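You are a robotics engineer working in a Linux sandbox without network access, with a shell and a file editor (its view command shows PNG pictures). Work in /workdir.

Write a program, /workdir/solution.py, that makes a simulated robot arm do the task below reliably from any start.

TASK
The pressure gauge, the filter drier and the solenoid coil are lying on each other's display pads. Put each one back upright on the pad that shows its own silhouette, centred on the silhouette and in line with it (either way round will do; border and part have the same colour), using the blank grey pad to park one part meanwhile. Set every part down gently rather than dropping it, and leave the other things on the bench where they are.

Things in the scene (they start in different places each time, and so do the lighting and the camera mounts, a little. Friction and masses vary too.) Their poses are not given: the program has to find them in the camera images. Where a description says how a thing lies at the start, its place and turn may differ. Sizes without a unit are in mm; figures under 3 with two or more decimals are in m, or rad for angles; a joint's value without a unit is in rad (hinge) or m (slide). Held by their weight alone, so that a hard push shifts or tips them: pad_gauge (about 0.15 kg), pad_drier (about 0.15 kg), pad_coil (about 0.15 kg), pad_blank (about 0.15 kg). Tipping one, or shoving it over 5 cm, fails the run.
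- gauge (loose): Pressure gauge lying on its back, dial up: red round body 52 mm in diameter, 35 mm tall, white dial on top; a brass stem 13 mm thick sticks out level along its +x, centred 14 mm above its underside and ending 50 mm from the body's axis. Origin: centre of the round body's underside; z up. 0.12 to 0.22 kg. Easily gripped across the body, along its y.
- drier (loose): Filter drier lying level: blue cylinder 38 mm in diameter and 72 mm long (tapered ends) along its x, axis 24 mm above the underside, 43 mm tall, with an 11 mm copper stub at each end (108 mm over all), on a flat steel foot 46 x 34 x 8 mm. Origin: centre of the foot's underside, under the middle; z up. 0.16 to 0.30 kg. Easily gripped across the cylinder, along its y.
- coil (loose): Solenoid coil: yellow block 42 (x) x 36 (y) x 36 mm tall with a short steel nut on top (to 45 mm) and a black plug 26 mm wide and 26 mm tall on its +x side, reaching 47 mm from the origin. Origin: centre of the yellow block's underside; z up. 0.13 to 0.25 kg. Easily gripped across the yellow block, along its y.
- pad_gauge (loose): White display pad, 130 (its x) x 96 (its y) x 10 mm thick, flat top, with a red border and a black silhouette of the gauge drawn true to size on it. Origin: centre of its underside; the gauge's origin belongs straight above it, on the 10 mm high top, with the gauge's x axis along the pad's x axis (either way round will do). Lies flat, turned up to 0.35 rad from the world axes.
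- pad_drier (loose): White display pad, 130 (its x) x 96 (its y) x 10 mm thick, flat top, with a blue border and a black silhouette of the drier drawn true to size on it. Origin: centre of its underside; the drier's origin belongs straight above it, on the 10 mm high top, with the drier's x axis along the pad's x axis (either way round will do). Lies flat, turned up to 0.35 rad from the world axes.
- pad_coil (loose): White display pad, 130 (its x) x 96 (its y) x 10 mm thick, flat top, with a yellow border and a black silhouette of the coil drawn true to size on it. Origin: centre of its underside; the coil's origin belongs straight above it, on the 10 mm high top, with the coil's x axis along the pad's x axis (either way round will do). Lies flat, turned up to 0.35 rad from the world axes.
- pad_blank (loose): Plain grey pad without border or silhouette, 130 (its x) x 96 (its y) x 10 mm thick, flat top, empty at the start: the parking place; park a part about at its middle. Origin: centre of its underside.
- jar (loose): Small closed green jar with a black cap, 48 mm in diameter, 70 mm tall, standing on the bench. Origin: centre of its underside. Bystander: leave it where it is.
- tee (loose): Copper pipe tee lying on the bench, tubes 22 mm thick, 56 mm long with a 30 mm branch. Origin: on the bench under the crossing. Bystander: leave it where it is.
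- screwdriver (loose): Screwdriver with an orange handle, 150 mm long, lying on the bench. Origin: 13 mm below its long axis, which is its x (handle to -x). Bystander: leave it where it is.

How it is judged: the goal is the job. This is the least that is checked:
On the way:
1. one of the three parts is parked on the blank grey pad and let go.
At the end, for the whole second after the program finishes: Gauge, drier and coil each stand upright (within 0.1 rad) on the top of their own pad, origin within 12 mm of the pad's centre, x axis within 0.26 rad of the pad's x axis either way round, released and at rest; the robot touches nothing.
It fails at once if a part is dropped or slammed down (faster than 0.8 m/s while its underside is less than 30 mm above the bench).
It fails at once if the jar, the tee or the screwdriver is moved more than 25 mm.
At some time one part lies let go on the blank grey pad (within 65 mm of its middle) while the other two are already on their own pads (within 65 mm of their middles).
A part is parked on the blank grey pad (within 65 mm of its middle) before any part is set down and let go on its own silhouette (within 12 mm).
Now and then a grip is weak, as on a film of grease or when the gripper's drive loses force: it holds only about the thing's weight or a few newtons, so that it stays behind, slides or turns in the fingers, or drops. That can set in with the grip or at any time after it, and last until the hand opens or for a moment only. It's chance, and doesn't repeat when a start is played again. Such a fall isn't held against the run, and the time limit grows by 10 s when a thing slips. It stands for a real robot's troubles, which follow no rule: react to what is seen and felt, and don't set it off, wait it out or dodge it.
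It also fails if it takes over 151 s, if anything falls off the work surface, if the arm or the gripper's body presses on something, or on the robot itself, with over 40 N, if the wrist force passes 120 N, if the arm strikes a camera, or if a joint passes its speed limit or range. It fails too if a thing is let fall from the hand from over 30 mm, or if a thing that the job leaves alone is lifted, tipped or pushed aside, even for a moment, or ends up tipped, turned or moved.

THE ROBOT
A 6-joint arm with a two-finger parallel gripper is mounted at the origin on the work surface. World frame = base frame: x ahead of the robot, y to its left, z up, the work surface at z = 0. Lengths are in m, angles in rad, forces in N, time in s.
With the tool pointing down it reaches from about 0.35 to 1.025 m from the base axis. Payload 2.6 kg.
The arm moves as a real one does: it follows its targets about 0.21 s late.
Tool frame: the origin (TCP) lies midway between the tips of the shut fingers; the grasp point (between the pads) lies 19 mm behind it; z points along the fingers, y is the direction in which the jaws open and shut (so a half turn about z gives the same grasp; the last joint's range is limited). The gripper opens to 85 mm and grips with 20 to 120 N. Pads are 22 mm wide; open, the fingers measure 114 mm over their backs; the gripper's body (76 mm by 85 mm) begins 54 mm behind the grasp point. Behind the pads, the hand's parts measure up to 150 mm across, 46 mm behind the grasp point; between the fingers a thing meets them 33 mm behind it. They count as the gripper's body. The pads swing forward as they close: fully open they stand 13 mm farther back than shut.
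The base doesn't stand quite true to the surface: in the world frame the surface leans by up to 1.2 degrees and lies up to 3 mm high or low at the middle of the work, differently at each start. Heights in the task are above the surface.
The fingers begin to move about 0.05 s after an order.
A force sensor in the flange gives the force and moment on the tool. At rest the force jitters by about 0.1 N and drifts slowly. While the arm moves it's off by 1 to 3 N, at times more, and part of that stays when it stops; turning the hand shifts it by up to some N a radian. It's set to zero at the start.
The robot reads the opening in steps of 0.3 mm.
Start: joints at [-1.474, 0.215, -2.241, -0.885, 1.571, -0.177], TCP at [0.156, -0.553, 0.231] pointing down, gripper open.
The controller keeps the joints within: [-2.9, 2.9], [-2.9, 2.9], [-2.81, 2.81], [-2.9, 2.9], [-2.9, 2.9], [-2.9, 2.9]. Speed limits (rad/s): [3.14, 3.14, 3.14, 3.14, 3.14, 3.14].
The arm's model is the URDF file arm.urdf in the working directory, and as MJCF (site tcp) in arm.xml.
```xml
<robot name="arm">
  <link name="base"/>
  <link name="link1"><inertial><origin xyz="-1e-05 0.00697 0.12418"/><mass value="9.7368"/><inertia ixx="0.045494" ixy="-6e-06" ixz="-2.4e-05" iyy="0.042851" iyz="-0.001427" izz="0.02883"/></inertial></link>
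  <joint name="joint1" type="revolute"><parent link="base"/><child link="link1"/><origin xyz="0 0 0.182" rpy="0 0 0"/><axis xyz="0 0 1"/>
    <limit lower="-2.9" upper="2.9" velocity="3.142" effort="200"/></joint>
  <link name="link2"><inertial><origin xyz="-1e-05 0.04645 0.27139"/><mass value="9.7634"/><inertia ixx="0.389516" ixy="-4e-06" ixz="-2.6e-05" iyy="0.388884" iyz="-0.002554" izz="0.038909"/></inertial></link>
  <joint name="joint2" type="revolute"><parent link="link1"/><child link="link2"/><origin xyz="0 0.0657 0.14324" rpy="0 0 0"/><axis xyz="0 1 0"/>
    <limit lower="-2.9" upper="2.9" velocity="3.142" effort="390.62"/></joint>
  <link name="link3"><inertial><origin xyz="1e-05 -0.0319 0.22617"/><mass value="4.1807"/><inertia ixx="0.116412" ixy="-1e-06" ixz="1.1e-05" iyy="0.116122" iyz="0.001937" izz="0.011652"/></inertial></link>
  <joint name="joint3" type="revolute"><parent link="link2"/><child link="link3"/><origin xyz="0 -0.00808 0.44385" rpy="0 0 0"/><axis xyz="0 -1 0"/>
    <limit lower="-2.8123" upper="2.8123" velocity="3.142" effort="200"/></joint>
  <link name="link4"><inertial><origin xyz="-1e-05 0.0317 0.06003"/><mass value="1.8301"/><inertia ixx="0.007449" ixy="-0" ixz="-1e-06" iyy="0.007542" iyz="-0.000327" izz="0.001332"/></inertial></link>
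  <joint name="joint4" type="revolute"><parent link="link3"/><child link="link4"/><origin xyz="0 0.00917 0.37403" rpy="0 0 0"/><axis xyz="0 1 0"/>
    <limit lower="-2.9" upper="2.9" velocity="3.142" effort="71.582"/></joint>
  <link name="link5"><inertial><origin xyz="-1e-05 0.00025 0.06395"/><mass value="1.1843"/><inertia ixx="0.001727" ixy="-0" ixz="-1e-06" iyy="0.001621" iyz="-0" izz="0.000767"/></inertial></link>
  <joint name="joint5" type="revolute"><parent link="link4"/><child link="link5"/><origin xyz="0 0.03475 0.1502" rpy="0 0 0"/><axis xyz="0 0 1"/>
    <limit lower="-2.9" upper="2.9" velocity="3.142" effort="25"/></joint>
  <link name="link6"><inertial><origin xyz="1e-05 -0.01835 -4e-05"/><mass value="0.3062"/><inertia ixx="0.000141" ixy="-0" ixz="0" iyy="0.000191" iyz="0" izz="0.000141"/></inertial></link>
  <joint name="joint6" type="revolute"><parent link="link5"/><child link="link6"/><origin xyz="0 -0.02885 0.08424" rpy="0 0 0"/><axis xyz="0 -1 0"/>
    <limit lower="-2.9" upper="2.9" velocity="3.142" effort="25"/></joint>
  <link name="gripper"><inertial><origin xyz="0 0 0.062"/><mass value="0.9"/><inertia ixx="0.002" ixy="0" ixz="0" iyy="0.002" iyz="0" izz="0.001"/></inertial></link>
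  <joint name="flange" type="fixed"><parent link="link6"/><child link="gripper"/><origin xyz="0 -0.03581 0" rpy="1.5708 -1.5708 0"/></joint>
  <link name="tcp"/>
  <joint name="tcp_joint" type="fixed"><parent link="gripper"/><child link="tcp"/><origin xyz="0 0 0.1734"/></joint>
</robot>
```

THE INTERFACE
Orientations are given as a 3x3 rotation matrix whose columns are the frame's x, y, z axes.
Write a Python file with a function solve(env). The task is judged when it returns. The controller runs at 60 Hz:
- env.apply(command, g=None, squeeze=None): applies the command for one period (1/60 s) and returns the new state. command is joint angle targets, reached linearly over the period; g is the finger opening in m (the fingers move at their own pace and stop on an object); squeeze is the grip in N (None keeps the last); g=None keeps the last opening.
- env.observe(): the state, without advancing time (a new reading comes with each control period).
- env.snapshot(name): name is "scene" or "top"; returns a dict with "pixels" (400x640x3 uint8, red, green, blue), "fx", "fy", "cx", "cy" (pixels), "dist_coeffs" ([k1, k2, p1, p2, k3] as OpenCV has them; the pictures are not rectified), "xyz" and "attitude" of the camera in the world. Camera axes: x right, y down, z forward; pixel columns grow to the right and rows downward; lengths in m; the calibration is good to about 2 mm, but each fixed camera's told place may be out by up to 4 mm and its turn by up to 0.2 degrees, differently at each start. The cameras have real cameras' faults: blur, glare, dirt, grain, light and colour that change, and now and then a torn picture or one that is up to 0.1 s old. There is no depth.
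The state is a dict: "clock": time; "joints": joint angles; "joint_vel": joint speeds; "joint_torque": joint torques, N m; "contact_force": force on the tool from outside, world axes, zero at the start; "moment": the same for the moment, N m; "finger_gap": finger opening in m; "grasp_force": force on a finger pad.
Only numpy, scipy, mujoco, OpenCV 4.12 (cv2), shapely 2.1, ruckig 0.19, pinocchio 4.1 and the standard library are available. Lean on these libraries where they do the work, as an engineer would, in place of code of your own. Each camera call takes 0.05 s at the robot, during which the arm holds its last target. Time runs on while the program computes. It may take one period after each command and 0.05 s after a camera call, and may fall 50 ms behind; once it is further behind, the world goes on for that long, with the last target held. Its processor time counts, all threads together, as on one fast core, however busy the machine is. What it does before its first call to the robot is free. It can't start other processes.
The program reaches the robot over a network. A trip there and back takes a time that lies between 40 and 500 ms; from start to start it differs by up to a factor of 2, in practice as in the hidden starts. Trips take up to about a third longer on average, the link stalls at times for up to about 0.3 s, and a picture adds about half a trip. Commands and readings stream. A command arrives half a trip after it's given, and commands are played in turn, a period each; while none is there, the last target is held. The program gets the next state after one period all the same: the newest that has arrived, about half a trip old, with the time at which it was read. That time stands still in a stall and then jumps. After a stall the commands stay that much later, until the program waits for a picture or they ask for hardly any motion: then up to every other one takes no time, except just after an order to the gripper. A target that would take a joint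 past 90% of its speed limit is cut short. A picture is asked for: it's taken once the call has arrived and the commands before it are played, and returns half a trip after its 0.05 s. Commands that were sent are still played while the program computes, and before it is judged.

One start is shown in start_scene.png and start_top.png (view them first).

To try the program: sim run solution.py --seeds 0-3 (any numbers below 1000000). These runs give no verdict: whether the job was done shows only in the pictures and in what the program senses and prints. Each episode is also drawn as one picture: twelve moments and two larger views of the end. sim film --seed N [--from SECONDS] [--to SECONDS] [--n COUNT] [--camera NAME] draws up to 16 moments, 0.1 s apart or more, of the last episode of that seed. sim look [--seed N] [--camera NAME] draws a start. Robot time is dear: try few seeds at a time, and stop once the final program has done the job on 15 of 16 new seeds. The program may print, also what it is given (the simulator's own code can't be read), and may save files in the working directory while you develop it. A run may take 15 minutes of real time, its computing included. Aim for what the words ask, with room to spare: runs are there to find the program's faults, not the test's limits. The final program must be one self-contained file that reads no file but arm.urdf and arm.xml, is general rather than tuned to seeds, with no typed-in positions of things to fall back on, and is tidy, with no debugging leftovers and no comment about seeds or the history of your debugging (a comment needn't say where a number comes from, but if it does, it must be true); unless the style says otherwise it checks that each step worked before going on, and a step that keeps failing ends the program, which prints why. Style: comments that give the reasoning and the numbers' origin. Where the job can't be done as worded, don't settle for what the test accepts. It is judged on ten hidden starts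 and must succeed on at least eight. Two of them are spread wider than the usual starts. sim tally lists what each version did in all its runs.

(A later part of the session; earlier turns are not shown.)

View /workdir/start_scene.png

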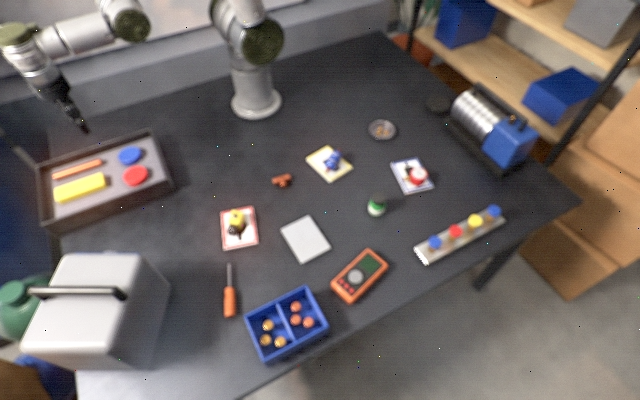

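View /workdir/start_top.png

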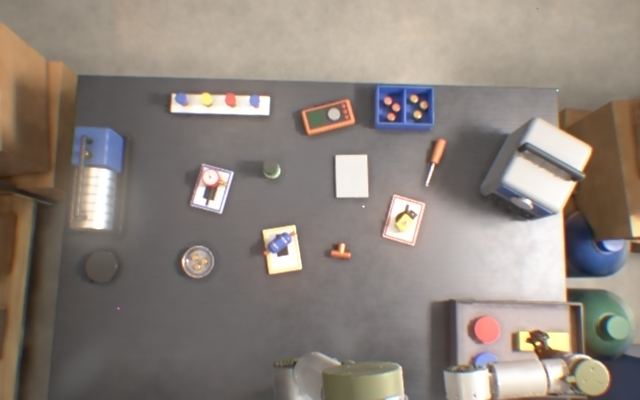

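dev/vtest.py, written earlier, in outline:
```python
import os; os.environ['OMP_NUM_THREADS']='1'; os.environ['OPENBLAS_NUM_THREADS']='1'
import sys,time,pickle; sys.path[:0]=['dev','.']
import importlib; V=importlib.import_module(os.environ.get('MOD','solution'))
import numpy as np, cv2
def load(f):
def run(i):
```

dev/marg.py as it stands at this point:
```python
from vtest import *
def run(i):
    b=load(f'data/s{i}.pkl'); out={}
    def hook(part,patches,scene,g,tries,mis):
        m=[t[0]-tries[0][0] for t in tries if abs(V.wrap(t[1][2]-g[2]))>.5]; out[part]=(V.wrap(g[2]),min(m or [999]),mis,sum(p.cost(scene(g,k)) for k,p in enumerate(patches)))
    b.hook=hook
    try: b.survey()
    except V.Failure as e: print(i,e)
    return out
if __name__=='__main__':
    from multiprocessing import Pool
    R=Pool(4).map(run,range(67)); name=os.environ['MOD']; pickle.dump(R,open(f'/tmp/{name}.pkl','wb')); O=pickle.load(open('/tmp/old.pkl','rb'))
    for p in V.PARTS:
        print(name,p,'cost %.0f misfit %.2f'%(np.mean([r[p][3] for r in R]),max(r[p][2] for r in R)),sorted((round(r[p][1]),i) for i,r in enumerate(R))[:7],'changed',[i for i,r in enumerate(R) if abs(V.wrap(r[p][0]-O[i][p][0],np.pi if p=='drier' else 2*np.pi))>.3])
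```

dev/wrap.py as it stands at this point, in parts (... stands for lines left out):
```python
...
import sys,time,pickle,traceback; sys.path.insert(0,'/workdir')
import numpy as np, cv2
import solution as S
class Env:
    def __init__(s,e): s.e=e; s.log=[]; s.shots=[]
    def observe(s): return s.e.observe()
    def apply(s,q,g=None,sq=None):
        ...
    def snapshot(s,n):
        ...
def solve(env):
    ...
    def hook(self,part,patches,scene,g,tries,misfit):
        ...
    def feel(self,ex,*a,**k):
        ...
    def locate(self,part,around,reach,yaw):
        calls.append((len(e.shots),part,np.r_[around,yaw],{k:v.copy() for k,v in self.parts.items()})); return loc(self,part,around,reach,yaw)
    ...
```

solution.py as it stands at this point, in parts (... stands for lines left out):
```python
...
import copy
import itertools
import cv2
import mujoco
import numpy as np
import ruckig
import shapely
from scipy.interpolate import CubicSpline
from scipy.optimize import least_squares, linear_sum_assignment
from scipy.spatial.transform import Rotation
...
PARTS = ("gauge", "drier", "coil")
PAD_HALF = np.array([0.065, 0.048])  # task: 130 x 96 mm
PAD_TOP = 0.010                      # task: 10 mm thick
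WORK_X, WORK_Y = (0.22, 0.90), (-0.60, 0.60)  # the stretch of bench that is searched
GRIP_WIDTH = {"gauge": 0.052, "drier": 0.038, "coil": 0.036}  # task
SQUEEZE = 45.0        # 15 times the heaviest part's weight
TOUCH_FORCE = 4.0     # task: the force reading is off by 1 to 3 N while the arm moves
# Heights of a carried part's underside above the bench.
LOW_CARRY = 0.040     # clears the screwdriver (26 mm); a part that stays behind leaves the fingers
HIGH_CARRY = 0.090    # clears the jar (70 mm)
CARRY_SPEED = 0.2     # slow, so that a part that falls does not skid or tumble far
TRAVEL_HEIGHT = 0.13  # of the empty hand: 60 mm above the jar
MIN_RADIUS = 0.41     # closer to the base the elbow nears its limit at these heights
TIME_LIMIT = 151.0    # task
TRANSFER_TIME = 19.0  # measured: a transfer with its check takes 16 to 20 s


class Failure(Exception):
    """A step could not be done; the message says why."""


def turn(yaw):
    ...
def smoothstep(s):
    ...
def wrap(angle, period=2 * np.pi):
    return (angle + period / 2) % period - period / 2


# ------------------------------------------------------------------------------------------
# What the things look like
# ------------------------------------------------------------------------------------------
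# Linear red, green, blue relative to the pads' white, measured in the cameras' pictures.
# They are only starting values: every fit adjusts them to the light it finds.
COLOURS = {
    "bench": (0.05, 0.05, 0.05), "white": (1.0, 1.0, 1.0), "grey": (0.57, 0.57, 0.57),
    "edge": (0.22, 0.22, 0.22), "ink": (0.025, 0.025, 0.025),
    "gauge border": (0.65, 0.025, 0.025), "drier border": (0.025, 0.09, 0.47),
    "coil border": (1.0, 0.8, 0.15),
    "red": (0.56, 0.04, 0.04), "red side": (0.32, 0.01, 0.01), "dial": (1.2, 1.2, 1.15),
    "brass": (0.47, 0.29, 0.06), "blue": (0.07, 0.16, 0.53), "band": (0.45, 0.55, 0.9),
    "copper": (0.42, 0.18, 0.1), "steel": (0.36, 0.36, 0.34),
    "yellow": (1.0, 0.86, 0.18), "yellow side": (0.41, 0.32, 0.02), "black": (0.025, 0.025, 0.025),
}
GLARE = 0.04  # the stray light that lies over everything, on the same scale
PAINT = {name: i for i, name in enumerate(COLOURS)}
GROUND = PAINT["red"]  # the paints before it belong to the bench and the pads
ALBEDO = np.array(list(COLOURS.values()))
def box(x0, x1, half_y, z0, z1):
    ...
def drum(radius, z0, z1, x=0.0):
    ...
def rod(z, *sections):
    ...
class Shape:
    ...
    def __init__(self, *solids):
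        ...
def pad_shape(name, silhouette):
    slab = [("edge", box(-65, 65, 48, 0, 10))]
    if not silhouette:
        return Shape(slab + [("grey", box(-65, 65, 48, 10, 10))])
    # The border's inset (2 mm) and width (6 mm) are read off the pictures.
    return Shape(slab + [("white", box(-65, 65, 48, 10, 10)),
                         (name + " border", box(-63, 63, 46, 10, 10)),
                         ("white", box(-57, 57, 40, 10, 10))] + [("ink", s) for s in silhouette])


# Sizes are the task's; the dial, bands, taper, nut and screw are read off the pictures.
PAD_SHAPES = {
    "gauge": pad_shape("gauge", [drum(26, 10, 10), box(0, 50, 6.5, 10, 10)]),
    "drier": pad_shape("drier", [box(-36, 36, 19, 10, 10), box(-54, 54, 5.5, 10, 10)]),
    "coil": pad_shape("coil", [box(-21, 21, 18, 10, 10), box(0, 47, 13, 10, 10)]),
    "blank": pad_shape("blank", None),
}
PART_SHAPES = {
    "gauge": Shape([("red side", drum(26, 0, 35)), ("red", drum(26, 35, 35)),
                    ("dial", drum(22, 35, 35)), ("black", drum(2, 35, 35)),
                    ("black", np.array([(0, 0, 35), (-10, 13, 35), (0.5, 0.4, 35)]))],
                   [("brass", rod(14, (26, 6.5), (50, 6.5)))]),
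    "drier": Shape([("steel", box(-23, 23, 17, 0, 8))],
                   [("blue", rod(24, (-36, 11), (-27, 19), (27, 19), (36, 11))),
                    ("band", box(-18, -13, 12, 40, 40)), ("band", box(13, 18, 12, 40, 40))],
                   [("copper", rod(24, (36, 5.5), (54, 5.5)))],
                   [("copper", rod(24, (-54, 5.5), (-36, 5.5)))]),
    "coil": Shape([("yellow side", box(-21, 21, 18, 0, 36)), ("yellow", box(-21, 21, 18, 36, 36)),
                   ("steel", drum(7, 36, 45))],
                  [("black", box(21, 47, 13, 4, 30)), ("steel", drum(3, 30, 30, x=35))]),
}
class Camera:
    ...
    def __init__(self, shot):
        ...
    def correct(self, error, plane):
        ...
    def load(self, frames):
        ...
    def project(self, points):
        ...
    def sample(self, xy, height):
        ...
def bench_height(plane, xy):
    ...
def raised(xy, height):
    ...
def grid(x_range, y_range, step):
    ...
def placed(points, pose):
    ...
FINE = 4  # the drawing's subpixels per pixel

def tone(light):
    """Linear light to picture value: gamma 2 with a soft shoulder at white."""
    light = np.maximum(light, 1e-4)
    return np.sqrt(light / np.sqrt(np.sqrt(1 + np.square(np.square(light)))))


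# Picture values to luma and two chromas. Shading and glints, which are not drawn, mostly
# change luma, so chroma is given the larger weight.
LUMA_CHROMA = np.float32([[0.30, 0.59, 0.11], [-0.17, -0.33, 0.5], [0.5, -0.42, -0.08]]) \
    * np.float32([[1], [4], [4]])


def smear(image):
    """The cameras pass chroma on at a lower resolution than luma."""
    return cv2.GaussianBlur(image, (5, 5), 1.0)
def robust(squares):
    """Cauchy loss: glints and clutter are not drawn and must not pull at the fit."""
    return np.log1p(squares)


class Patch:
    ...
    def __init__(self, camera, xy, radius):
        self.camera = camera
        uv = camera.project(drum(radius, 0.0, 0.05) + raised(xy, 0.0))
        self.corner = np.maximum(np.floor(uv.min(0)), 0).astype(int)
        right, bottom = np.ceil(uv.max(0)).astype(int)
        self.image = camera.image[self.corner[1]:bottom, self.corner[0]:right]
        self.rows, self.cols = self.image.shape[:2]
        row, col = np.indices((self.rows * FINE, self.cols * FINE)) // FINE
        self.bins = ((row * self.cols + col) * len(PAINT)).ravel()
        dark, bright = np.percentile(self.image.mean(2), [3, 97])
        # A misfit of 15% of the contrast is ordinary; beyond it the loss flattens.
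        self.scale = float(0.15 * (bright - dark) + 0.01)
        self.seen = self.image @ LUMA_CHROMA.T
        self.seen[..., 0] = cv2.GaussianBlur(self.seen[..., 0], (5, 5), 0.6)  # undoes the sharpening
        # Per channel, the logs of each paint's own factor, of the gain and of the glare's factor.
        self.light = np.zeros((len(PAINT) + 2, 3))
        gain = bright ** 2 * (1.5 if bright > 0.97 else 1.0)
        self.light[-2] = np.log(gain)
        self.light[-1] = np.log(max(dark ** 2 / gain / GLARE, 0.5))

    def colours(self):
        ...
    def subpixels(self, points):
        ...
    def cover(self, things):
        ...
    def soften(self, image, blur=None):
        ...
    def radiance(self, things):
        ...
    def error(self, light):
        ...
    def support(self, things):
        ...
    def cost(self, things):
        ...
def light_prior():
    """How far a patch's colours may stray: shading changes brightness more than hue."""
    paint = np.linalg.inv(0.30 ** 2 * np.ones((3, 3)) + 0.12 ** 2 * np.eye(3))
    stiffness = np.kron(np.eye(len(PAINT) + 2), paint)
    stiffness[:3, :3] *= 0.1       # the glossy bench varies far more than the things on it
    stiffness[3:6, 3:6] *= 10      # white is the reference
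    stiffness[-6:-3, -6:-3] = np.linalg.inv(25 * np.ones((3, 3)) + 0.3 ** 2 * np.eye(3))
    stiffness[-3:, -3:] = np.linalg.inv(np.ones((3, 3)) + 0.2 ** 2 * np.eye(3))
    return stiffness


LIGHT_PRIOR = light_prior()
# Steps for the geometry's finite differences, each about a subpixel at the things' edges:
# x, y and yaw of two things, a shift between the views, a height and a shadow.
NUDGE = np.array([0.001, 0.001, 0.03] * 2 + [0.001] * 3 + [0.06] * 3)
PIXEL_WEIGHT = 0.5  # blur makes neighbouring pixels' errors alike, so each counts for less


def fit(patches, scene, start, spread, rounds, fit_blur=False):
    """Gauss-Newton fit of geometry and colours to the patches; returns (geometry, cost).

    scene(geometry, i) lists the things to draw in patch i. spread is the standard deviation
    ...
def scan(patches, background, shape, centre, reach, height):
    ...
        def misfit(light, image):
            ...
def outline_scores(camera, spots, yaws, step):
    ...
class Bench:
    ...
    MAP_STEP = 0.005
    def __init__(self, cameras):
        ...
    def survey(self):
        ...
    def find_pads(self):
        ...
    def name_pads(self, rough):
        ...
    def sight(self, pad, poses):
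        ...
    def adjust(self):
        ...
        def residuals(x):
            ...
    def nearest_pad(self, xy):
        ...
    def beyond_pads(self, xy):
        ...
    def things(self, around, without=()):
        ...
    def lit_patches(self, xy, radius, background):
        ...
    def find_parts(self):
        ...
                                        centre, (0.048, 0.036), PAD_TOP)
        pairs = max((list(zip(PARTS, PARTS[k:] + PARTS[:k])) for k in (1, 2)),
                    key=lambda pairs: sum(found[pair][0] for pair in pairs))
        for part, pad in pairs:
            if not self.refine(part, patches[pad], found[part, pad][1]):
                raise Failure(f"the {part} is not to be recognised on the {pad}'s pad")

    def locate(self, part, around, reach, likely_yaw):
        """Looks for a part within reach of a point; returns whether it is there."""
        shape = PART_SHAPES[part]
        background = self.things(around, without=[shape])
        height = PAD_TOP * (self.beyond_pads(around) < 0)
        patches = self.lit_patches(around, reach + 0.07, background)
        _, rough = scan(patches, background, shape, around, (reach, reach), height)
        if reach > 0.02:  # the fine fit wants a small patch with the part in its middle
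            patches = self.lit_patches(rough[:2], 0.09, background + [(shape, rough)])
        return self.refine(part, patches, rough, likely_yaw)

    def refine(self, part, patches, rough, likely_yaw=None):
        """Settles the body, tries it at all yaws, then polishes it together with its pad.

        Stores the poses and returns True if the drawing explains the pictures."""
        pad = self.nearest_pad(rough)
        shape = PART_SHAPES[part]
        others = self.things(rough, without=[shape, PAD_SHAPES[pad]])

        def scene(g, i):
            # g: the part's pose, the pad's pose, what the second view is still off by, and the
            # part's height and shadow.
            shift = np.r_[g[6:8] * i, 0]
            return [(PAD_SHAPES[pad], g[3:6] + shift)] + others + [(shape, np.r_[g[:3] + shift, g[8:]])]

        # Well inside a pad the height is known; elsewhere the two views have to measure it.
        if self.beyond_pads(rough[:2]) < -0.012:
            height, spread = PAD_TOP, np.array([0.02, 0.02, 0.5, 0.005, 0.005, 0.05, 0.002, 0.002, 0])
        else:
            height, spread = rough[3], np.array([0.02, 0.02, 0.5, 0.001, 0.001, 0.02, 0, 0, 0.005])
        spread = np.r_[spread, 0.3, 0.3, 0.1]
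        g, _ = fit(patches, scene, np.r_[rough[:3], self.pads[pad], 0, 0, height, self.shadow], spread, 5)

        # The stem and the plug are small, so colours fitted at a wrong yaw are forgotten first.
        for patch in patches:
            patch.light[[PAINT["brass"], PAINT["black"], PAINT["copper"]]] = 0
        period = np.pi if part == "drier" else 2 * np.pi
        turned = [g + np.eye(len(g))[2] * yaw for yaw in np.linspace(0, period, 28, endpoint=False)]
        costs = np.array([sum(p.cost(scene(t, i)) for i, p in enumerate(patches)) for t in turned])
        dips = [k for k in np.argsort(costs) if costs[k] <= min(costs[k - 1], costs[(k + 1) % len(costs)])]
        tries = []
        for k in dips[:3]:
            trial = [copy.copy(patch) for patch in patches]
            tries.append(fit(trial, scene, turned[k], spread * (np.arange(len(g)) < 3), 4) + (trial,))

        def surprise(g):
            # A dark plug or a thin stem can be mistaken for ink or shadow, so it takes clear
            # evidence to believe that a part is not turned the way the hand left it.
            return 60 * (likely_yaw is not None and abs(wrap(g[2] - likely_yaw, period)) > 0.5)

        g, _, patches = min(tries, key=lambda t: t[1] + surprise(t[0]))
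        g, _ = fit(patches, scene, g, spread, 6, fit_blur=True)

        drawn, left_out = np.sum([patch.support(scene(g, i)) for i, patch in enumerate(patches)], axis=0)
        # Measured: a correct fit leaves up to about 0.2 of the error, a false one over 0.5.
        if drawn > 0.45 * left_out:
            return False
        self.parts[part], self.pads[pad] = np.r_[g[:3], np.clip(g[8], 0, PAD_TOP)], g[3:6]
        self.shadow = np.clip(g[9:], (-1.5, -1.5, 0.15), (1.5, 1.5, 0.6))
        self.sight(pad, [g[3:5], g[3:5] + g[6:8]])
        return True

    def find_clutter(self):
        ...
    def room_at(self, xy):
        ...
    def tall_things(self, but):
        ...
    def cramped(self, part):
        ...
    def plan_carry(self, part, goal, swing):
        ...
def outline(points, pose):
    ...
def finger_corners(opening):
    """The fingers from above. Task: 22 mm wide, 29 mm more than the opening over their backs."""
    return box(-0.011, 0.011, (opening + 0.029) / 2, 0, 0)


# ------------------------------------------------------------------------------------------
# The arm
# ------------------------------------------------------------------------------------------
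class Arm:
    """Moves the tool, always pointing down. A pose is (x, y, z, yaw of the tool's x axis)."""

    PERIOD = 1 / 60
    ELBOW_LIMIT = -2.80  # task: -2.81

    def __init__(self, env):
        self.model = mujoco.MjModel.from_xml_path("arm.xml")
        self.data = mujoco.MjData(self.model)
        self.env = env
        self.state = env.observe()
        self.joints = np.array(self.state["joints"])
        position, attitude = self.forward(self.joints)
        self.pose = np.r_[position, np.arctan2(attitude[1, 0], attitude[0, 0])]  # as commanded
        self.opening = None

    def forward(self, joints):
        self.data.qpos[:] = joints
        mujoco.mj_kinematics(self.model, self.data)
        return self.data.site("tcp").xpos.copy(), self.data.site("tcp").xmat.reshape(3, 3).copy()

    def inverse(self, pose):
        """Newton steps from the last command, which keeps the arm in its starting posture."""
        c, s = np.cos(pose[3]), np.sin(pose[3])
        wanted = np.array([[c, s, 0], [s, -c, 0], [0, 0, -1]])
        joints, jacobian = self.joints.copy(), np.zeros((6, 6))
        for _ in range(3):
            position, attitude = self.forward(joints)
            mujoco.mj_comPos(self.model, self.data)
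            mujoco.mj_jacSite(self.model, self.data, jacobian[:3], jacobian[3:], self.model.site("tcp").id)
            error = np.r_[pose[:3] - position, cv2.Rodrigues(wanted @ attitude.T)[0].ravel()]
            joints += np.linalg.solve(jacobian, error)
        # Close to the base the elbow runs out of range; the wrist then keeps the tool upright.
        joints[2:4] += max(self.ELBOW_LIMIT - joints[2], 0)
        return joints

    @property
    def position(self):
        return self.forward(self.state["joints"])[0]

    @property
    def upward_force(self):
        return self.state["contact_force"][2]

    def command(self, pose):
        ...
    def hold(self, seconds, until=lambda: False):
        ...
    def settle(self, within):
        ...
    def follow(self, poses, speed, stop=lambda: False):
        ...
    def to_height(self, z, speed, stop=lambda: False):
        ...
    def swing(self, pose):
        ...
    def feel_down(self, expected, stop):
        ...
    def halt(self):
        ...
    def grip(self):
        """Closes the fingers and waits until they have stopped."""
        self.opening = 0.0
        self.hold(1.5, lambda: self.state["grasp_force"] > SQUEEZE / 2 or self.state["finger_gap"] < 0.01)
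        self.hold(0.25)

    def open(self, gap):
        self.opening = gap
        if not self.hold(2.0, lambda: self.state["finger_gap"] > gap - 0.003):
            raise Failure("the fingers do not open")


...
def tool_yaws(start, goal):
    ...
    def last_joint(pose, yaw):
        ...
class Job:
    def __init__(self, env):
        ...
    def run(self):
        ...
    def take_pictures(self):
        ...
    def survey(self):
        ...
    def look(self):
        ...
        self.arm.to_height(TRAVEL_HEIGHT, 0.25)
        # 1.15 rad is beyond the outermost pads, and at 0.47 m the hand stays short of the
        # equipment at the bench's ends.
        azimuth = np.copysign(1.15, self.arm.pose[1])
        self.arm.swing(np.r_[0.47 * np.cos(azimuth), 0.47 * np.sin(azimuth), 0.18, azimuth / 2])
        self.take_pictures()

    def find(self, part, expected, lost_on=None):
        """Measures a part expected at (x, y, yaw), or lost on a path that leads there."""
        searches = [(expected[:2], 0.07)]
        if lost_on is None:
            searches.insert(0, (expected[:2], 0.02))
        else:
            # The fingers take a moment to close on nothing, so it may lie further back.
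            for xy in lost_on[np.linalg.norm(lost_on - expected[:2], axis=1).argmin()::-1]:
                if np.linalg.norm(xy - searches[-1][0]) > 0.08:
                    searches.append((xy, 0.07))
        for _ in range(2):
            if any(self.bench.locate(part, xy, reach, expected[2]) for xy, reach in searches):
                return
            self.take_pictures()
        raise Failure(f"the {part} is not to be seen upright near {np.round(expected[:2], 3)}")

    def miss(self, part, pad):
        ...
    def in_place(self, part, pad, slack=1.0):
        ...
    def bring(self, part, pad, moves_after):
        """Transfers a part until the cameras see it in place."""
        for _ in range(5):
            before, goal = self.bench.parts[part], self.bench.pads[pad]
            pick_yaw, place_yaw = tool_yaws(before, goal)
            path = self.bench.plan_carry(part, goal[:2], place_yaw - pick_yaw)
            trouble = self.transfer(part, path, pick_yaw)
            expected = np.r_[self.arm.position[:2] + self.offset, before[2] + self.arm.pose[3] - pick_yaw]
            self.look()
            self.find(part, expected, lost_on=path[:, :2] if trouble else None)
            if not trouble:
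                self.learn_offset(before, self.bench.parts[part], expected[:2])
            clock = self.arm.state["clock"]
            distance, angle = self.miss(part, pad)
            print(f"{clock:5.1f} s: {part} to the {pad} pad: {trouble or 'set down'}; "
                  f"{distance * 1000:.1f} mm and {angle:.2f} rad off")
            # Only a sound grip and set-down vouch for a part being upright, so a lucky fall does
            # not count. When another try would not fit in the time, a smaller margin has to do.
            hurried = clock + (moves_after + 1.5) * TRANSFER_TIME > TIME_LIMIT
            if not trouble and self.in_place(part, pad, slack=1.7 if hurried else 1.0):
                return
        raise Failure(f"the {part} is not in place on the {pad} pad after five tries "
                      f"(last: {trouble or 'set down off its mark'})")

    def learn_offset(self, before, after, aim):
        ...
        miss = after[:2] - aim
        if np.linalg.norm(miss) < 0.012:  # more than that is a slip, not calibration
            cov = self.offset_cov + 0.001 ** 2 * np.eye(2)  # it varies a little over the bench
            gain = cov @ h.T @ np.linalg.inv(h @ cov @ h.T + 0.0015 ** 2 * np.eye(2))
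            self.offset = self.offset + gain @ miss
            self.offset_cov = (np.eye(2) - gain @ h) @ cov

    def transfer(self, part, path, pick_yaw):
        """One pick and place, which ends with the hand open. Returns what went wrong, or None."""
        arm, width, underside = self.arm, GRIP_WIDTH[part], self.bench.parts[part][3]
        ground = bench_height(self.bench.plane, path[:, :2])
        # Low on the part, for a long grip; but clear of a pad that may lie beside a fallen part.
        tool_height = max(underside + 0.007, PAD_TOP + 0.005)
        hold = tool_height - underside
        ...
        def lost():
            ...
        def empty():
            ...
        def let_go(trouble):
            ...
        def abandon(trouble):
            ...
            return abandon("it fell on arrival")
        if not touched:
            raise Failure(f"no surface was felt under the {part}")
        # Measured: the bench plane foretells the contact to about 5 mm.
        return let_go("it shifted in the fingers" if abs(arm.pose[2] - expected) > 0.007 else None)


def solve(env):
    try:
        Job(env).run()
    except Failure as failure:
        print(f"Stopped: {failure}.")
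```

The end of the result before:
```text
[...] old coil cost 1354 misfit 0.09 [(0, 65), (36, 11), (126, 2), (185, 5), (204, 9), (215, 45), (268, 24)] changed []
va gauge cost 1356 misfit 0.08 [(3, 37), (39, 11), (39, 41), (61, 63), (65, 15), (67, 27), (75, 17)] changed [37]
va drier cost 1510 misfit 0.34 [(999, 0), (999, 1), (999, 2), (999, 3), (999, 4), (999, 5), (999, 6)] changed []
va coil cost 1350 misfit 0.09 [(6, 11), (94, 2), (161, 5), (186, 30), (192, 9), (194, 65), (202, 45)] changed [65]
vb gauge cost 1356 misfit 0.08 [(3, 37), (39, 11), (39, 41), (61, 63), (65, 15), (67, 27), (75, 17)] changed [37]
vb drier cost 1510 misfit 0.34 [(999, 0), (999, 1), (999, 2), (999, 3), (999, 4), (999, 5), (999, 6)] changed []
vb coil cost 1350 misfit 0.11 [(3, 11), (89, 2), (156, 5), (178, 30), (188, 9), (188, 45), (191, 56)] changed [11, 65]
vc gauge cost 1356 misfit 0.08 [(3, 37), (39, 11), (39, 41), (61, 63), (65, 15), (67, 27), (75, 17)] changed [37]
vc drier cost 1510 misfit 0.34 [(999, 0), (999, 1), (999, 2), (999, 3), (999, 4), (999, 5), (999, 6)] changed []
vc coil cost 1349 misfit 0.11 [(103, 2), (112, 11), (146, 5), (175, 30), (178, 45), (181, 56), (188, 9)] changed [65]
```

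```bash
cd /workdir; MOD=vc python - <<'E'
import sys; sys.path.insert(0,'dev')
from vtest import *
R=pickle.load(open('/tmp/vc.pkl','rb')); w=sorted(((round(float(r['drier'][2]),2),i) for i,r in enumerate(R)),reverse=True)[:4]; print(w)
O=[run(i) for i in [37,41,63,27]+[i for _,i in w]]
for o in O: print(o[2])
cv2.imwrite('pics/v0.png',np.vstack([o[0] for o in O])[...,::-1])
E
```

View /workdir/pics/v0.png

```text
[(0.34, 51), (0.2, 17), (0.18, 40), (0.17, 35)]
37 t -0.3 6.0 plane [ -0.43  -3.1  -24.85] blur [1.01 1.23]
   gauge yaw -0.12 off [ 5.05 -9.36] sh [-1.49  1.73] misfit 0.04 3@2.3 59@-2.6
   drier yaw 2.75 off [ 1.34 -0.69] sh [ 0.75 -0.24] misfit 0.07 
   coil yaw -0.35 off [5.46 8.49] sh [ 1.3  -0.27] misfit 0.03 298@3.0 422@1.7
41 t -0.3 6.5 plane [ -0.13  -3.57 -16.45] blur [1.05 1.29]
   gauge yaw -3.07 off [ 0.4 -9. ] sh [-0.96  0.8 ] misfit 0.05 39@-1.8 45@-1.3
   drier yaw 0.64 off [-7.53  6.39] sh [-0.03  0.34] misfit 0.15 
   coil yaw -0.18 off [-2.88 -6.41] sh [0.53 0.89] misfit 0.02 393@3.0 412@1.3
63 t -0.3 6.1 plane [ 0.14  2.89 -5.36] blur [1.04 1.42]
   gauge yaw 0.38 off [ 2.68 -3.53] sh [-0.97  0.77] misfit 0.04 61@-2.6 76@2.1
   drier yaw 2.63 off [18.96  0.48] sh [ 1.4  -0.73] misfit 0.03 
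   coil yaw 0.00 off [-0.15  4.73] sh [0.42 0.83] misfit 0.02 380@1.4 416@3.0
27 t -0.4 6.0 plane [-0.19  7.89  7.47] blur [0.94 1.31]
   gauge yaw 0.40 off [ 4.31 -2.14] sh [1.88 1.22] misfit 0.08 67@2.0 87@-2.4
   drier yaw -0.65 off [-1.51  4.38] sh [-1.06  0.96] misfit 0.06 
   coil yaw -0.07 off [5.6  6.28] sh [0.13 0.85] misfit 0.03 275@1.4 356@3.0
51 t -0.3 6.4 plane [ -0.49   1.06 -10.69] blur [1.2  1.35]
   gauge yaw 0.27 off [6.78 2.63] sh [-0.5   0.58] misfit 0.04 132@1.5 139@2.4
   drier yaw 1.11 off [13.62  6.01] sh [0.25 0.85] misfit 0.34 
   coil yaw -0.30 off [-7.11  7.77] sh [ 0.88 -0.16] misfit 0.02 358@3.0 361@1.4
17 t -0.4 6.0 plane [-1.18  2.18 13.16] blur [1.06 1.29]
   gauge yaw 0.00 off [-7.42 -5.03] sh [0.4  0.37] misfit 0.07 75@2.6 109@-3.1
   drier yaw 0.17 off [-4.3 15.5] sh [ 2.01 -0.36] misfit 0.20 
   coil yaw 1.37 off [  6.79 -13.58] sh [1.04 0.13] misfit 0.02 275@-3.1
40 t -0.3 5.7 plane [ 0.22 -0.51 -4.99] blur [1.1  1.41]
   gauge yaw -0.28 off [ 4.49 -4.61] sh [-0.88  0.3 ] misfit 0.02 94@-2.7 94@2.5
   drier yaw -1.89 off [-17.47   3.7 ] sh [-0.22  0.57] misfit 0.18 
   coil yaw -0.28 off [ 1.66 -4.5 ] sh [1.02 0.3 ] misfit 0.03 231@3.0 312@1.2
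35 t -0.3 5.6 plane [-0.56  1.92  6.52] blur [1.17 1.37]
   gauge yaw -0.09 off [ 2.52 -5.47] sh [-0.63 -0.36] misfit 0.02 184@3.0 185@-2.8
   drier yaw -2.85 off [-2.38  6.14] sh [0.72 1.53] misfit 0.17 
   coil yaw -0.07 off [ 3.04 -0.75] sh [ 0.98 -0.09] misfit 0.03 314@1.9
```

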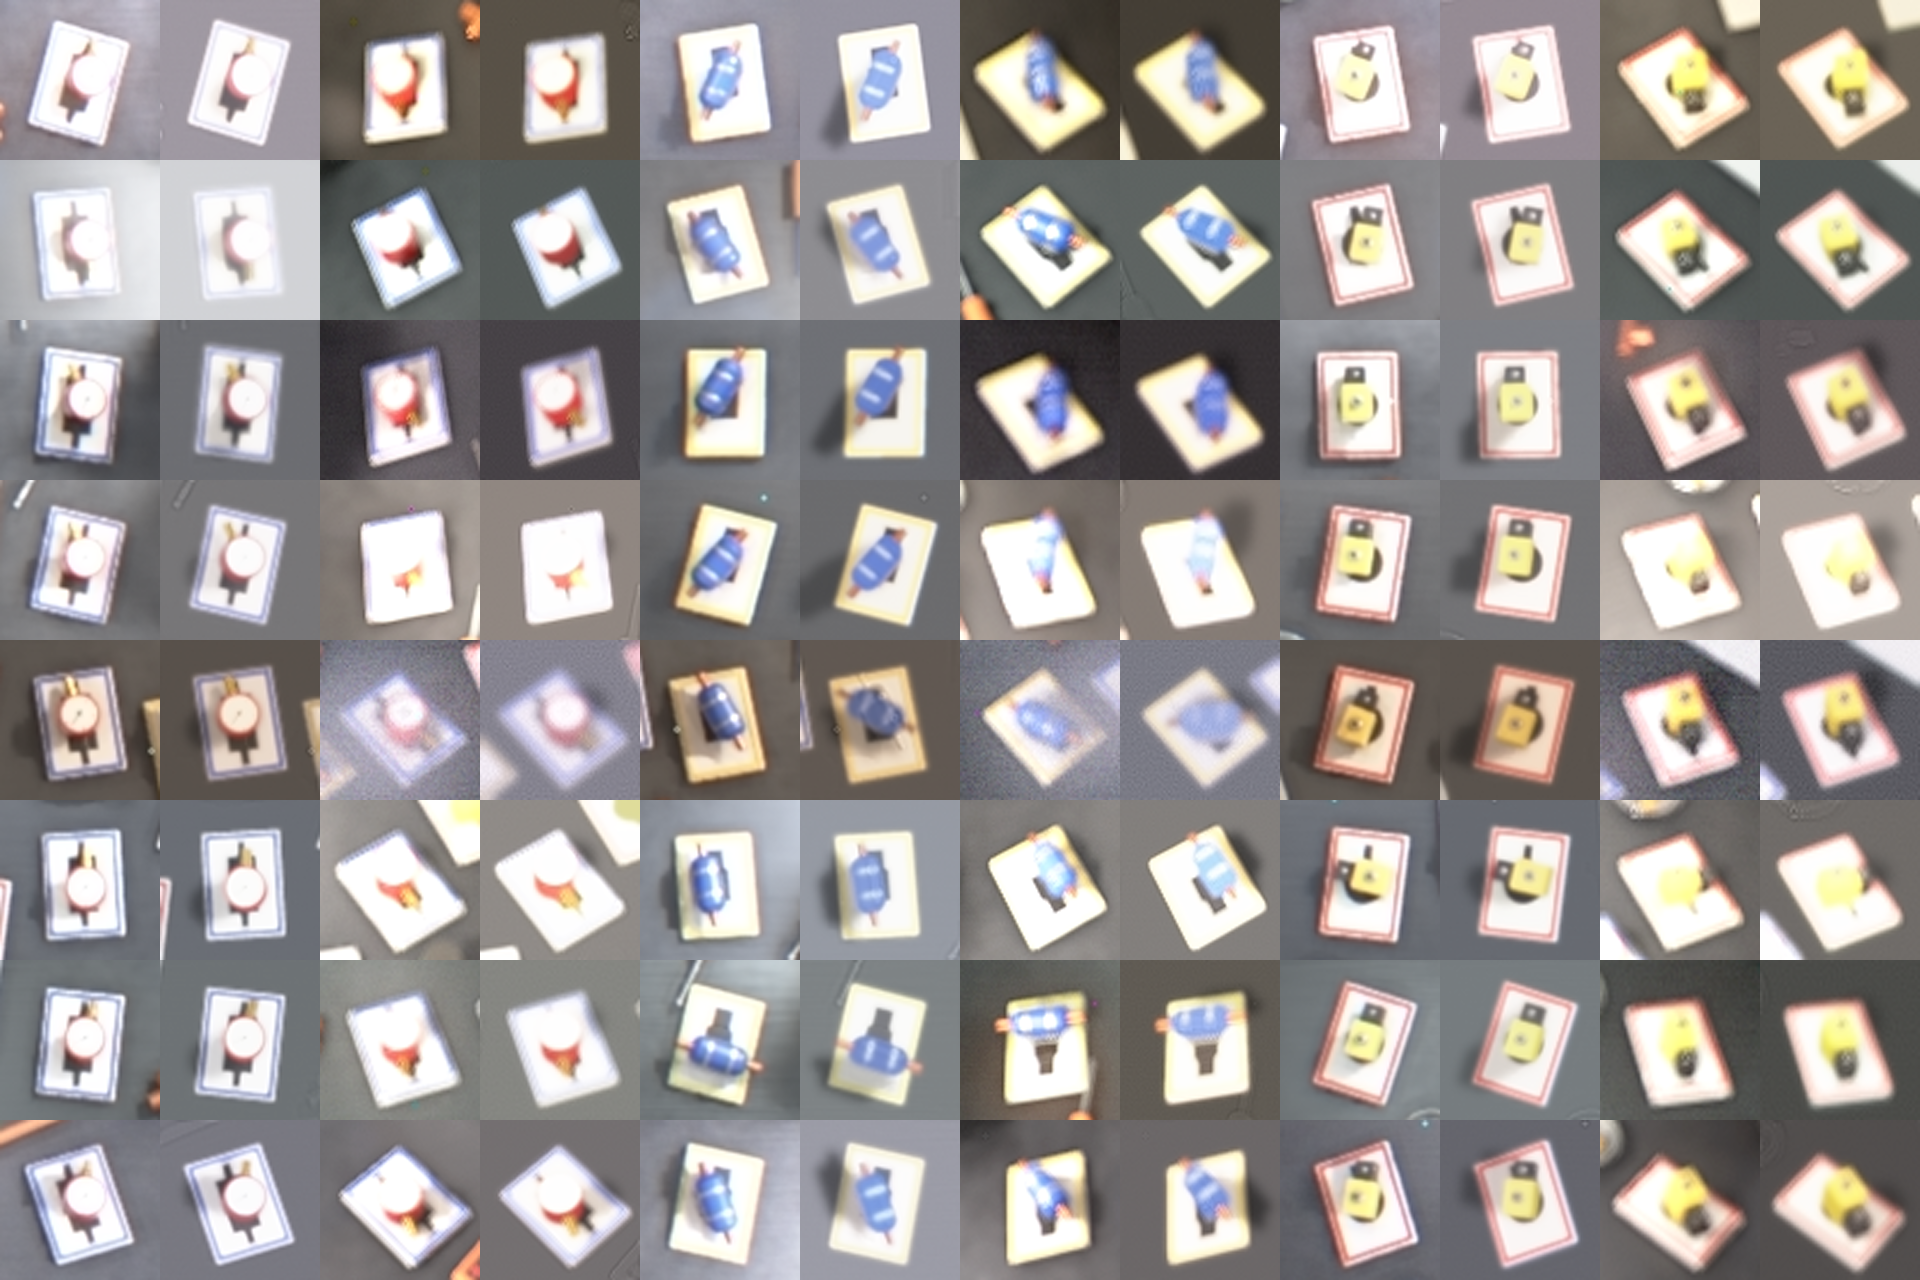

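```bash
cd /workdir; python - <<'E'
s=open('dev/vc.py').read()
def rep(s,a,b):
    assert s.count(a)==1,a; return s.replace(a,b)
i=s.index("        # The stem and the plug are small"); j=s.index("        def surprise")
d=s[:i]+'''        # Colours and shadow fitted at a wrong yaw would favour that yaw. So the colours are
        # forgotten, and the best few distinct yaws each get a fit of their own.
        for patch in patches:
            patch.light[PAINT["ink"]] = patch.light[GROUND:-2] = 0
        period = np.pi if part == "drier" else 2 * np.pi
        turned = [g + np.eye(len(g))[2] * yaw for yaw in np.linspace(0, period, 28, endpoint=False)]
        turned.sort(key=lambda t: sum(patch.cost(scene(t, i)) for i, patch in enumerate(patches)))
        part_only = spread * np.isin(np.arange(len(g)), (0, 1, 2, 9, 10, 11))
        tries = []
        while turned and len(tries) < 4:
            start, trial = turned[0], [copy.copy(patch) for patch in patches]
            tries.append(fit(trial, scene, start, part_only, 5) + (trial,))
            turned = [t for t in turned if abs(wrap(t[2] - start[2], period)) > 0.85]

'''+s[j:]
d=rep(d,"    stiffness[-6:-3,",'''    ink = slice(3 * PAINT["ink"], 3 * PAINT["ink"] + 3)
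    stiffness[ink, ink] *= 10      # else it takes on the colour of a part not yet drawn over it
    stiffness[-6:-3,''')
open('dev/vd.py','w').write(d)
e=rep(d,'[("brass", rod(14, (26, 6.5), (50, 6.5)))]','[("brass", rod(14, (26, 6.5), (50, 6.5))), ("glint", box(28, 50, 2.5, 20, 20))]').replace('"screw": (0.6','"glint": (0.9, 0.62, 0.2), "screw": (0.6').replace('"brass": (0.47, 0.29, 0.06)','"brass": (0.33, 0.2, 0.04)')
open('dev/ve.py','w').write(e)
f=rep(e,'rod(14, (26, 6.5), (50, 6.5))','rod(14, (26, 8), (37, 8), (50, 5))')
open('dev/vf.py','w').write(f)
E
cp /tmp/vc.pkl /tmp/old.pkl; for m in vd ve vf; do MOD=$m python dev/marg.py; done
```

```text
vd gauge cost 1360 misfit 0.08 [(11, 37), (36, 41), (40, 27), (45, 11), (63, 15), (64, 63), (92, 40)] changed [37]
vd drier cost 1505 misfit 0.20 [(351, 11), (372, 56), (396, 9), (424, 0), (424, 22), (463, 35), (467, 61)] changed [51]
vd coil cost 1347 misfit 0.12 [(97, 11), (100, 2), (146, 5), (168, 45), (184, 9), (186, 56), (190, 30)] changed []
ve gauge cost 1369 misfit 0.08 [(15, 37), (40, 27), (41, 41), (53, 11), (71, 15), (73, 63), (79, 40)] changed []
ve drier cost 1507 misfit 0.20 [(337, 11), (371, 56), (388, 9), (424, 22), (427, 0), (463, 61), (467, 35)] changed [51]
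ve coil cost 1347 misfit 0.12 [(93, 11), (98, 2), (147, 5), (165, 45), (174, 56), (175, 30), (186, 9)] changed []
vf gauge cost 1353 misfit 0.08 [(1, 37), (27, 41), (36, 27), (53, 11), (73, 40), (76, 15), (84, 63)] changed []
vf drier cost 1505 misfit 0.20 [(324, 11), (359, 56), (391, 9), (420, 0), (422, 22), (461, 35), (466, 61)] changed [51]
vf coil cost 1349 misfit 0.12 [(94, 11), (99, 2), (142, 5), (174, 56), (177, 45), (182, 30), (185, 9)] changed []
```

```bash
cd /workdir; python - <<'E'
s=open('dev/ve.py').read()
def rep(s,a,b):
    assert s.count(a)==1,a; return s.replace(a,b)
g=rep(s,"    stiffness[-6:-3,",'''    for name in ("brass", "glint"):
        k = slice(3 * PAINT[name], 3 * PAINT[name] + 3)
        stiffness[k, k] = np.linalg.inv(0.2 ** 2 * np.ones((3, 3)) + 0.04 ** 2 * np.eye(3))
    stiffness[-6:-3,''')
open('dev/vg.py','w').write(g)
open('dev/vh.py','w').write(rep(g,"[[1], [4], [4]]","[[0.6], [4], [4]]"))
open('dev/vi.py','w').write(rep(g,"0.15 * (bright","0.25 * (bright").replace("PIXEL_WEIGHT = 0.5","PIXEL_WEIGHT = 1.0"))
E
for m in vg vh vi; do MOD=$m python dev/marg.py; done; MOD=vd python - <<'E'
import sys; sys.path.insert(0,'dev')
from vtest import *
O=[run(37)]; print(O[0][2]); cv2.imwrite('pics/v0.png',cv2.resize(O[0][0][:,:640,::-1],None,fx=2.5,fy=2.5))
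E
```

View /workdir/pics/v0.png

```text
vg gauge cost 1371 misfit 0.08 [(3, 37), (45, 27), (50, 41), (61, 11), (72, 15), (73, 40), (76, 63)] changed []
vg drier cost 1507 misfit 0.20 [(342, 11), (368, 56), (395, 9), (415, 22), (423, 0), (457, 61), (463, 35)] changed [51]
vg coil cost 1349 misfit 0.11 [(97, 11), (101, 2), (154, 5), (168, 45), (177, 56), (180, 30), (182, 9)] changed []
vh gauge cost 963 misfit 0.09 [(0, 37), (4, 18), (8, 41), (38, 27), (60, 15), (66, 11), (77, 40)] changed [41]
vh drier cost 1100 misfit 0.20 [(315, 51), (319, 11), (363, 56), (382, 57), (383, 22), (408, 9), (425, 0)] changed [51]
vh coil cost 961 misfit 0.13 [(82, 2), (101, 11), (118, 56), (123, 5), (123, 45), (137, 9), (141, 30)] changed []
vi gauge cost 1371 misfit 0.08 [(19, 37), (26, 41), (33, 18), (71, 15), (74, 27), (85, 11), (107, 40)] changed [41]
vi drier cost 1526 misfit 0.19 [(434, 11), (471, 56), (516, 57), (524, 22), (573, 0), (574, 9), (588, 35)] changed [51]
vi coil cost 1346 misfit 0.10 [(109, 2), (117, 11), (195, 5), (207, 56), (219, 9), (224, 45), (236, 30)] changed []
37 t -0.3 6.7 plane [ -0.44  -0.34 -24.64] blur [1.04 1.23]
   gauge yaw 2.16 off [ 5.05 -9.53] sh [-1.16  1.45] misfit 0.05 11@-2.3 40@-0.9 42@1.3
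   drier yaw 2.75 off [ 1.33 -0.59] sh [ 1.63 -1.02] misfit 0.07 553@0.7 557@2.5
   coil yaw -0.35 off [5.76 8.47] sh [ 0.87 -0.53] misfit 0.03 296@3.1 407@1.5 469@-1.7
```

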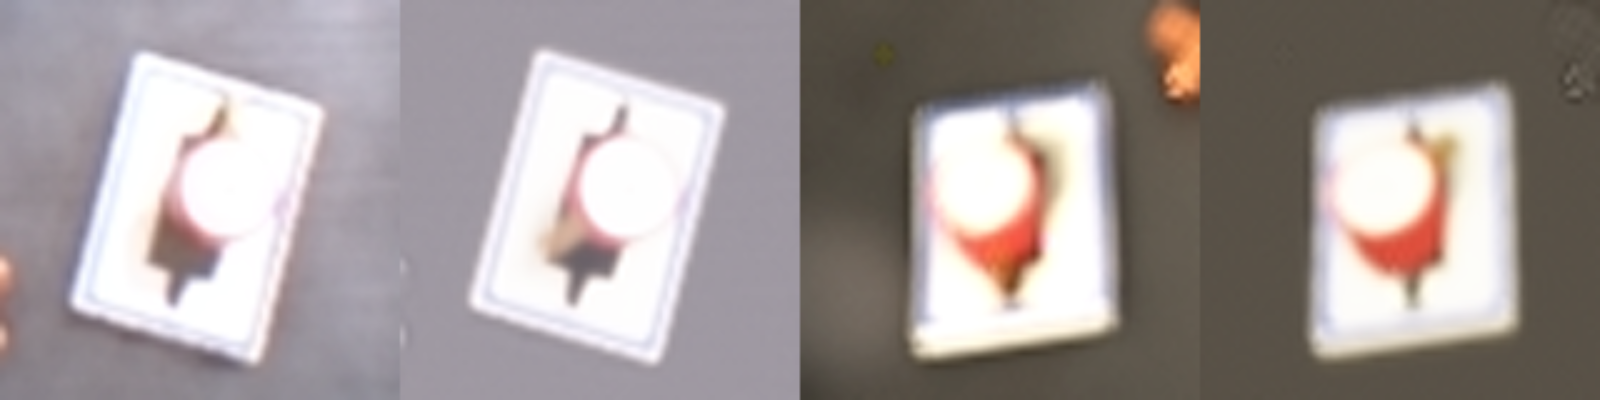

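```bash
cd /workdir; python - <<'E'
import re
s=open('dev/ve.py').read()
def rep(a,b):
    global s
    assert s.count(a)==1,(s.count(a),a); s=s.replace(a,b)
def between(a,b,new):
    global s
    i=s.index(a); j=s.index(b,i); s=s[:i]+new+s[j:]
between('    "brass": (0.33','}\nGLARE','''    "brass": (0.33, 0.2, 0.04), "glint": (0.9, 0.62, 0.2),
    "blue": (0.07, 0.16, 0.53), "band": (0.45, 0.55, 0.9),
    "copper": (0.42, 0.18, 0.1), "steel": (0.36, 0.36, 0.34), "screw": (0.6, 0.6, 0.6),
    "yellow": (1.0, 0.86, 0.18), "yellow side": (0.41, 0.32, 0.02), "black": (0.025, 0.025, 0.025),
''')
rep("the dial, bands, taper, nut and screw are read off","the dial, glint, bands, taper, nut and screw are read off")
rep("Shading and glints, which are not drawn, mostly","Shading and highlights, drawn only roughly, mostly")
rep("Cauchy loss: glints and clutter are not drawn and must not","Cauchy loss: what is not drawn, such as clutter, must not")
rep("def locate(self, part, around, reach, likely_yaw):","def locate(self, part, around, reach, hunch):")
rep("self.refine(part, patches, rough, likely_yaw)","self.refine(part, patches, rough, hunch)")
rep("def refine(self, part, patches, rough, likely_yaw=None):","def refine(self, part, patches, rough, hunch=(0.0, 0)):")
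rep("        Stores the poses and returns True if","        hunch is a yaw and whether it is likely (1), unlikely (-1) or neither (0).\n        Stores the poses and returns True if")
between("        def surprise","        g, _ = fit(patches, scene, g, spread, 6",'''        def surprise(g):
            # A dark plug or a thin stem can be mistaken for ink or shadow. Measured: the right
            # yaw nearly always wins by more than 60, so the hunch only settles close cases.
            return 60 * hunch[1] * (abs(wrap(g[2] - hunch[0], np.pi)) > 0.5)

        g, _, patches = min(tries, key=lambda t: t[1] + surprise(t[0]))
''')
between("    def find(self","    def miss(",'''    def find(self, part, expected, trust=1, lost_on=None):
        """Measures a part expected at (x, y, yaw), or lost on a path that leads there.

        trust says whether the yaw is likely (1), unlikely (-1) or neither (0)."""
        searches = [(expected[:2], 0.07)]
        if lost_on is None:
            searches.insert(0, (expected[:2], 0.02))
        else:
            # The fingers take a moment to close on nothing, so it may lie further back.
            for xy in lost_on[np.linalg.norm(lost_on - expected[:2], axis=1).argmin()::-1]:
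                if np.linalg.norm(xy - searches[-1][0]) > 0.08:
                    searches.append((xy, 0.07))
        for _ in range(2):
            if any(self.bench.locate(part, xy, reach, (expected[2], trust)) for xy, reach in searches):
                return
            self.take_pictures()
        raise Failure(f"the {part} is not to be seen upright near {np.round(expected[:2], 3)}")

''')
between("            trouble = self.transfer(","            clock = ",'''            # The grip is low, to be long; but clear of a pad that may lie beside a fallen part.
            hold = max(0.007, PAD_TOP + 0.005 - before[3])  # the tool's height over the underside
            missed = self.pick(part, pick_yaw, hold)
            trouble = missed or self.carry(part, path, hold)
            expected = np.r_[self.arm.position[:2] + self.offset, before[2] + self.arm.pose[3] - pick_yaw]
            self.look()
            if missed:  # most likely the yaw was misread and a finger met the stem or the plug
                self.find(part, expected, trust=-1)
            elif trouble:
                self.find(part, expected, trust=0, lost_on=path[:, :2])
            else:
                self.find(part, expected)
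                self.learn_offset(before, self.bench.parts[part], expected[:2])
''')
between("    def transfer(","def solve(",'''    def lost(self, part):
        return self.arm.gap < GRIP_WIDTH[part] - 0.008

    def let_go(self, part):
        self.arm.open(min(max(GRIP_WIDTH[part], self.arm.gap) + 0.016, 0.085))  # task: opens to 85 mm

    def pick(self, part, yaw, hold):
        """Grips a part where it lies. Returns None, or what went wrong with the hand left open."""
        arm, width, pose = self.arm, GRIP_WIDTH[part], self.bench.parts[part]
        underside = bench_height(self.bench.plane, pose[:2]) + pose[3]
        # 13 mm a side is well above the cameras' error. In a tight spot the fingers get less, and
        # there or off the pads they go down extra slowly, in case they meet something.
        cramped = self.bench.cramped(part)
        arm.opening = width + (0.018 if cramped else 0.026)
        arm.swing(np.r_[pose[:2] - self.offset, TRAVEL_HEIGHT, yaw])
        arm.to_height(underside + 0.055, 0.2)  # just above the tallest part's 45 mm
        arm.settle(0.002)
        rest = arm.upward_force
        if not arm.to_height(underside + hold, 0.012 if cramped or pose[3] < PAD_TOP else 0.028,
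                             stop=lambda: arm.upward_force - rest > 2 * TOUCH_FORCE):
            arm.halt()
            return "the fingers met something"
        arm.settle(0.001)
        arm.grip()
        if not self.lost(part) and arm.state["grasp_force"] < 0.7 * SQUEEZE:
            print(f"The grip on the {part} is weak; gripping again.")
            self.let_go(part)
            arm.grip()
        # Measured: a good grip reads 1 to 2 mm under the width, and a drier that has rolled onto
        # its side, which the cameras hardly tell from an upright one, 4.5 mm over.
        if self.lost(part) or arm.gap > width + 0.003:
            trouble = (f"the fingers closed to {arm.gap * 1000:.0f} mm, not {width * 1000:.0f}, "
                       "so it was missed or is not upright")
            self.let_go(part)
            return trouble
        return None

    def carry(self, part, path, hold):
        """Takes the held part along a path, sets it down and opens. Returns what went wrong, or None."""
        arm = self.arm
        ground = bench_height(self.bench.plane, path[:, :2])
        route = np.column_stack([path[:, :2] - self.offset, ground + path[:, 2] + hold,
                                 arm.pose[3] + path[:, 3]])

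        def lost():
            return self.lost(part)

        def empty():
            return arm.gap < 0.004

        def abandon(trouble):
            # The fingers may have caught the part again by an edge or the nut. Then it is put
            # down on the spot, not let fall.
            if not arm.hold(0.6, until=empty):
                arm.feel_down(bench_height(self.bench.plane, arm.pose[:2]) + PAD_TOP + hold, stop=empty)
            self.let_go(part)
            return trouble

        arm.to_height(route[0, 2], 0.08, stop=lost)
        arm.settle(0.002)
        if arm.hold(0.2, until=lost):
            return abandon("it stayed behind")
        if not arm.follow(route, CARRY_SPEED, stop=lost):
            return abandon("it fell on the way")

        arm.to_height(ground[-1] + LOW_CARRY + hold, 0.05)
        arm.settle(0.001)
        expected = ground[-1] + PAD_TOP + hold
        touched = arm.feel_down(expected, stop=lost)
        if lost():
            return abandon("it fell on arrival")
        if not touched:
            raise Failure(f"no surface was felt under the {part}")
        self.let_go(part)
        # Measured: the bench plane foretells the contact to about 5 mm.
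        return "it shifted in the fingers" if abs(arm.pose[2] - expected) > 0.007 else None


''')
rep('''    @property
    def upward_force''','''    @property
    def gap(self):
        return self.state["finger_gap"]

    @property
    def upward_force''')
rep('or self.state["finger_gap"] < 0.01)','or self.gap < 0.01)'); rep('lambda: self.state["finger_gap"] > gap - 0.003','lambda: self.gap > gap - 0.003')
rep("TRANSFER_TIME = 19.0  # measured: a transfer with its check takes 16 to 20 s","TRANSFER_TIME = 20.0  # measured: a transfer with its check takes about this or a little less")
rep("Measured: a correct fit leaves up to about 0.2 of the error, a false one over 0.5.","Measured: a correct fit leaves up to about 0.2 of the error, one where no part is over 0.5.")
open('dev/hooked.py','w').write(s)
s=re.sub(r'.*self\.hook\(.*\n','',s)
open('solution.py','w').write(s)
t=open('dev/wrap.py').read().replace("np.r_[around,yaw]","np.r_[around,yaw[0]]"); open('dev/wrap.py','w').write(t)
t=open('dev/replay.py').read().replace(".02,None)",".02,(0,0))"); open('dev/replay.py','w').write(t)
E
MOD=hooked python dev/marg.py; MOD=hooked python dev/replay.py 0 1 2 3 8 9 10 17 19 20 1001 1006; awk 'length>110' solution.py; grep -n hook solution.py; python -m pyflakes solution.py 2>&1 | head -3
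```

```text
hooked gauge cost 1370 misfit 0.08 [(16, 37), (40, 41), (41, 27), (53, 11), (71, 15), (72, 63), (82, 40)] changed []
hooked drier cost 1506 misfit 0.20 [(328, 11), (369, 56), (400, 9), (412, 0), (417, 22), (463, 35), (466, 61)] changed [51]
hooked coil cost 1351 misfit 0.12 [(94, 11), (97, 2), (138, 5), (170, 45), (172, 56), (184, 30), (185, 9)] changed []
0 t 7.2 1.6 gauge [ 0.08  0.07 -0.07 -0.07] other [-0.68 -1.49 -0.    1.87 -1.48 -0.04] misfit 0.15 margin 128 
1 t 7.4 1.5 gauge [ 0.   -0.    0.06] other [ 1.53  0.57 -0.01 -0.36 -0.99 -0.03] misfit 0.03 margin 110 
2 t 6.7 1.4 gauge [-0.04  0.    0.02] other [-0.77 -0.92  0.02 -1.28  0.68 -0.02] misfit 0.08 margin 97 
3 t 7.2 1.6 gauge [-0.02  0.    0.03] other [ 0.67 -2.6  -0.01  0.17 -1.35  0.04] misfit 0.13 margin 131 
8 t 6.9 1.5 gauge [ 0.01  0.   -0.05] other [ 0.7  -0.41  0.01  2.18 -0.34  0.04] misfit 0.10 margin 127 
9 t 7.1 1.5 gauge [ 0.07  0.   -0.01] other [-0.94 -1.27  0.02  3.17 -1.7  -0.03] misfit 0.19 margin 95 
10 t 7.6 1.6 gauge [ 0.01 -0.02  0.  ] other [ 0.49  1.5   0.    0.89 -0.15 -0.01] misfit 0.10 margin 169 
17 t 7.1 1.6 gauge [-0.01  0.01  0.  ] other [-0.59  1.59 -0.01  1.21  2.83 -0.09] misfit 0.20 margin 106 
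19 t 6.7 1.5 gauge [-0.01  0.    0.02] other [ 0.92  0.16 -0.02 -1.53  0.5   0.01] misfit 0.07 margin 123 
20 t 7.1 1.6 gauge [ 0. -0.  0.] other [-0.62 -0.97 -0.06 -0.15  0.82  0.06] misfit 0.13 margin 97 
1001 t 6.8 1.5 gauge [ 0.02  0.06 -0.02 -0.02] other [ 1.15 -0.74  0.01 -0.21  0.69  0.04] misfit 0.14 margin 105 
1006 t 7.2 1.6 gauge [ 0.02 -0.05  0.  ] other [ 0.94 -1.56  0.06 -0.64  1.19  0.  ] misfit 0.11 margin 116 
rms 0.03242999697284542
```

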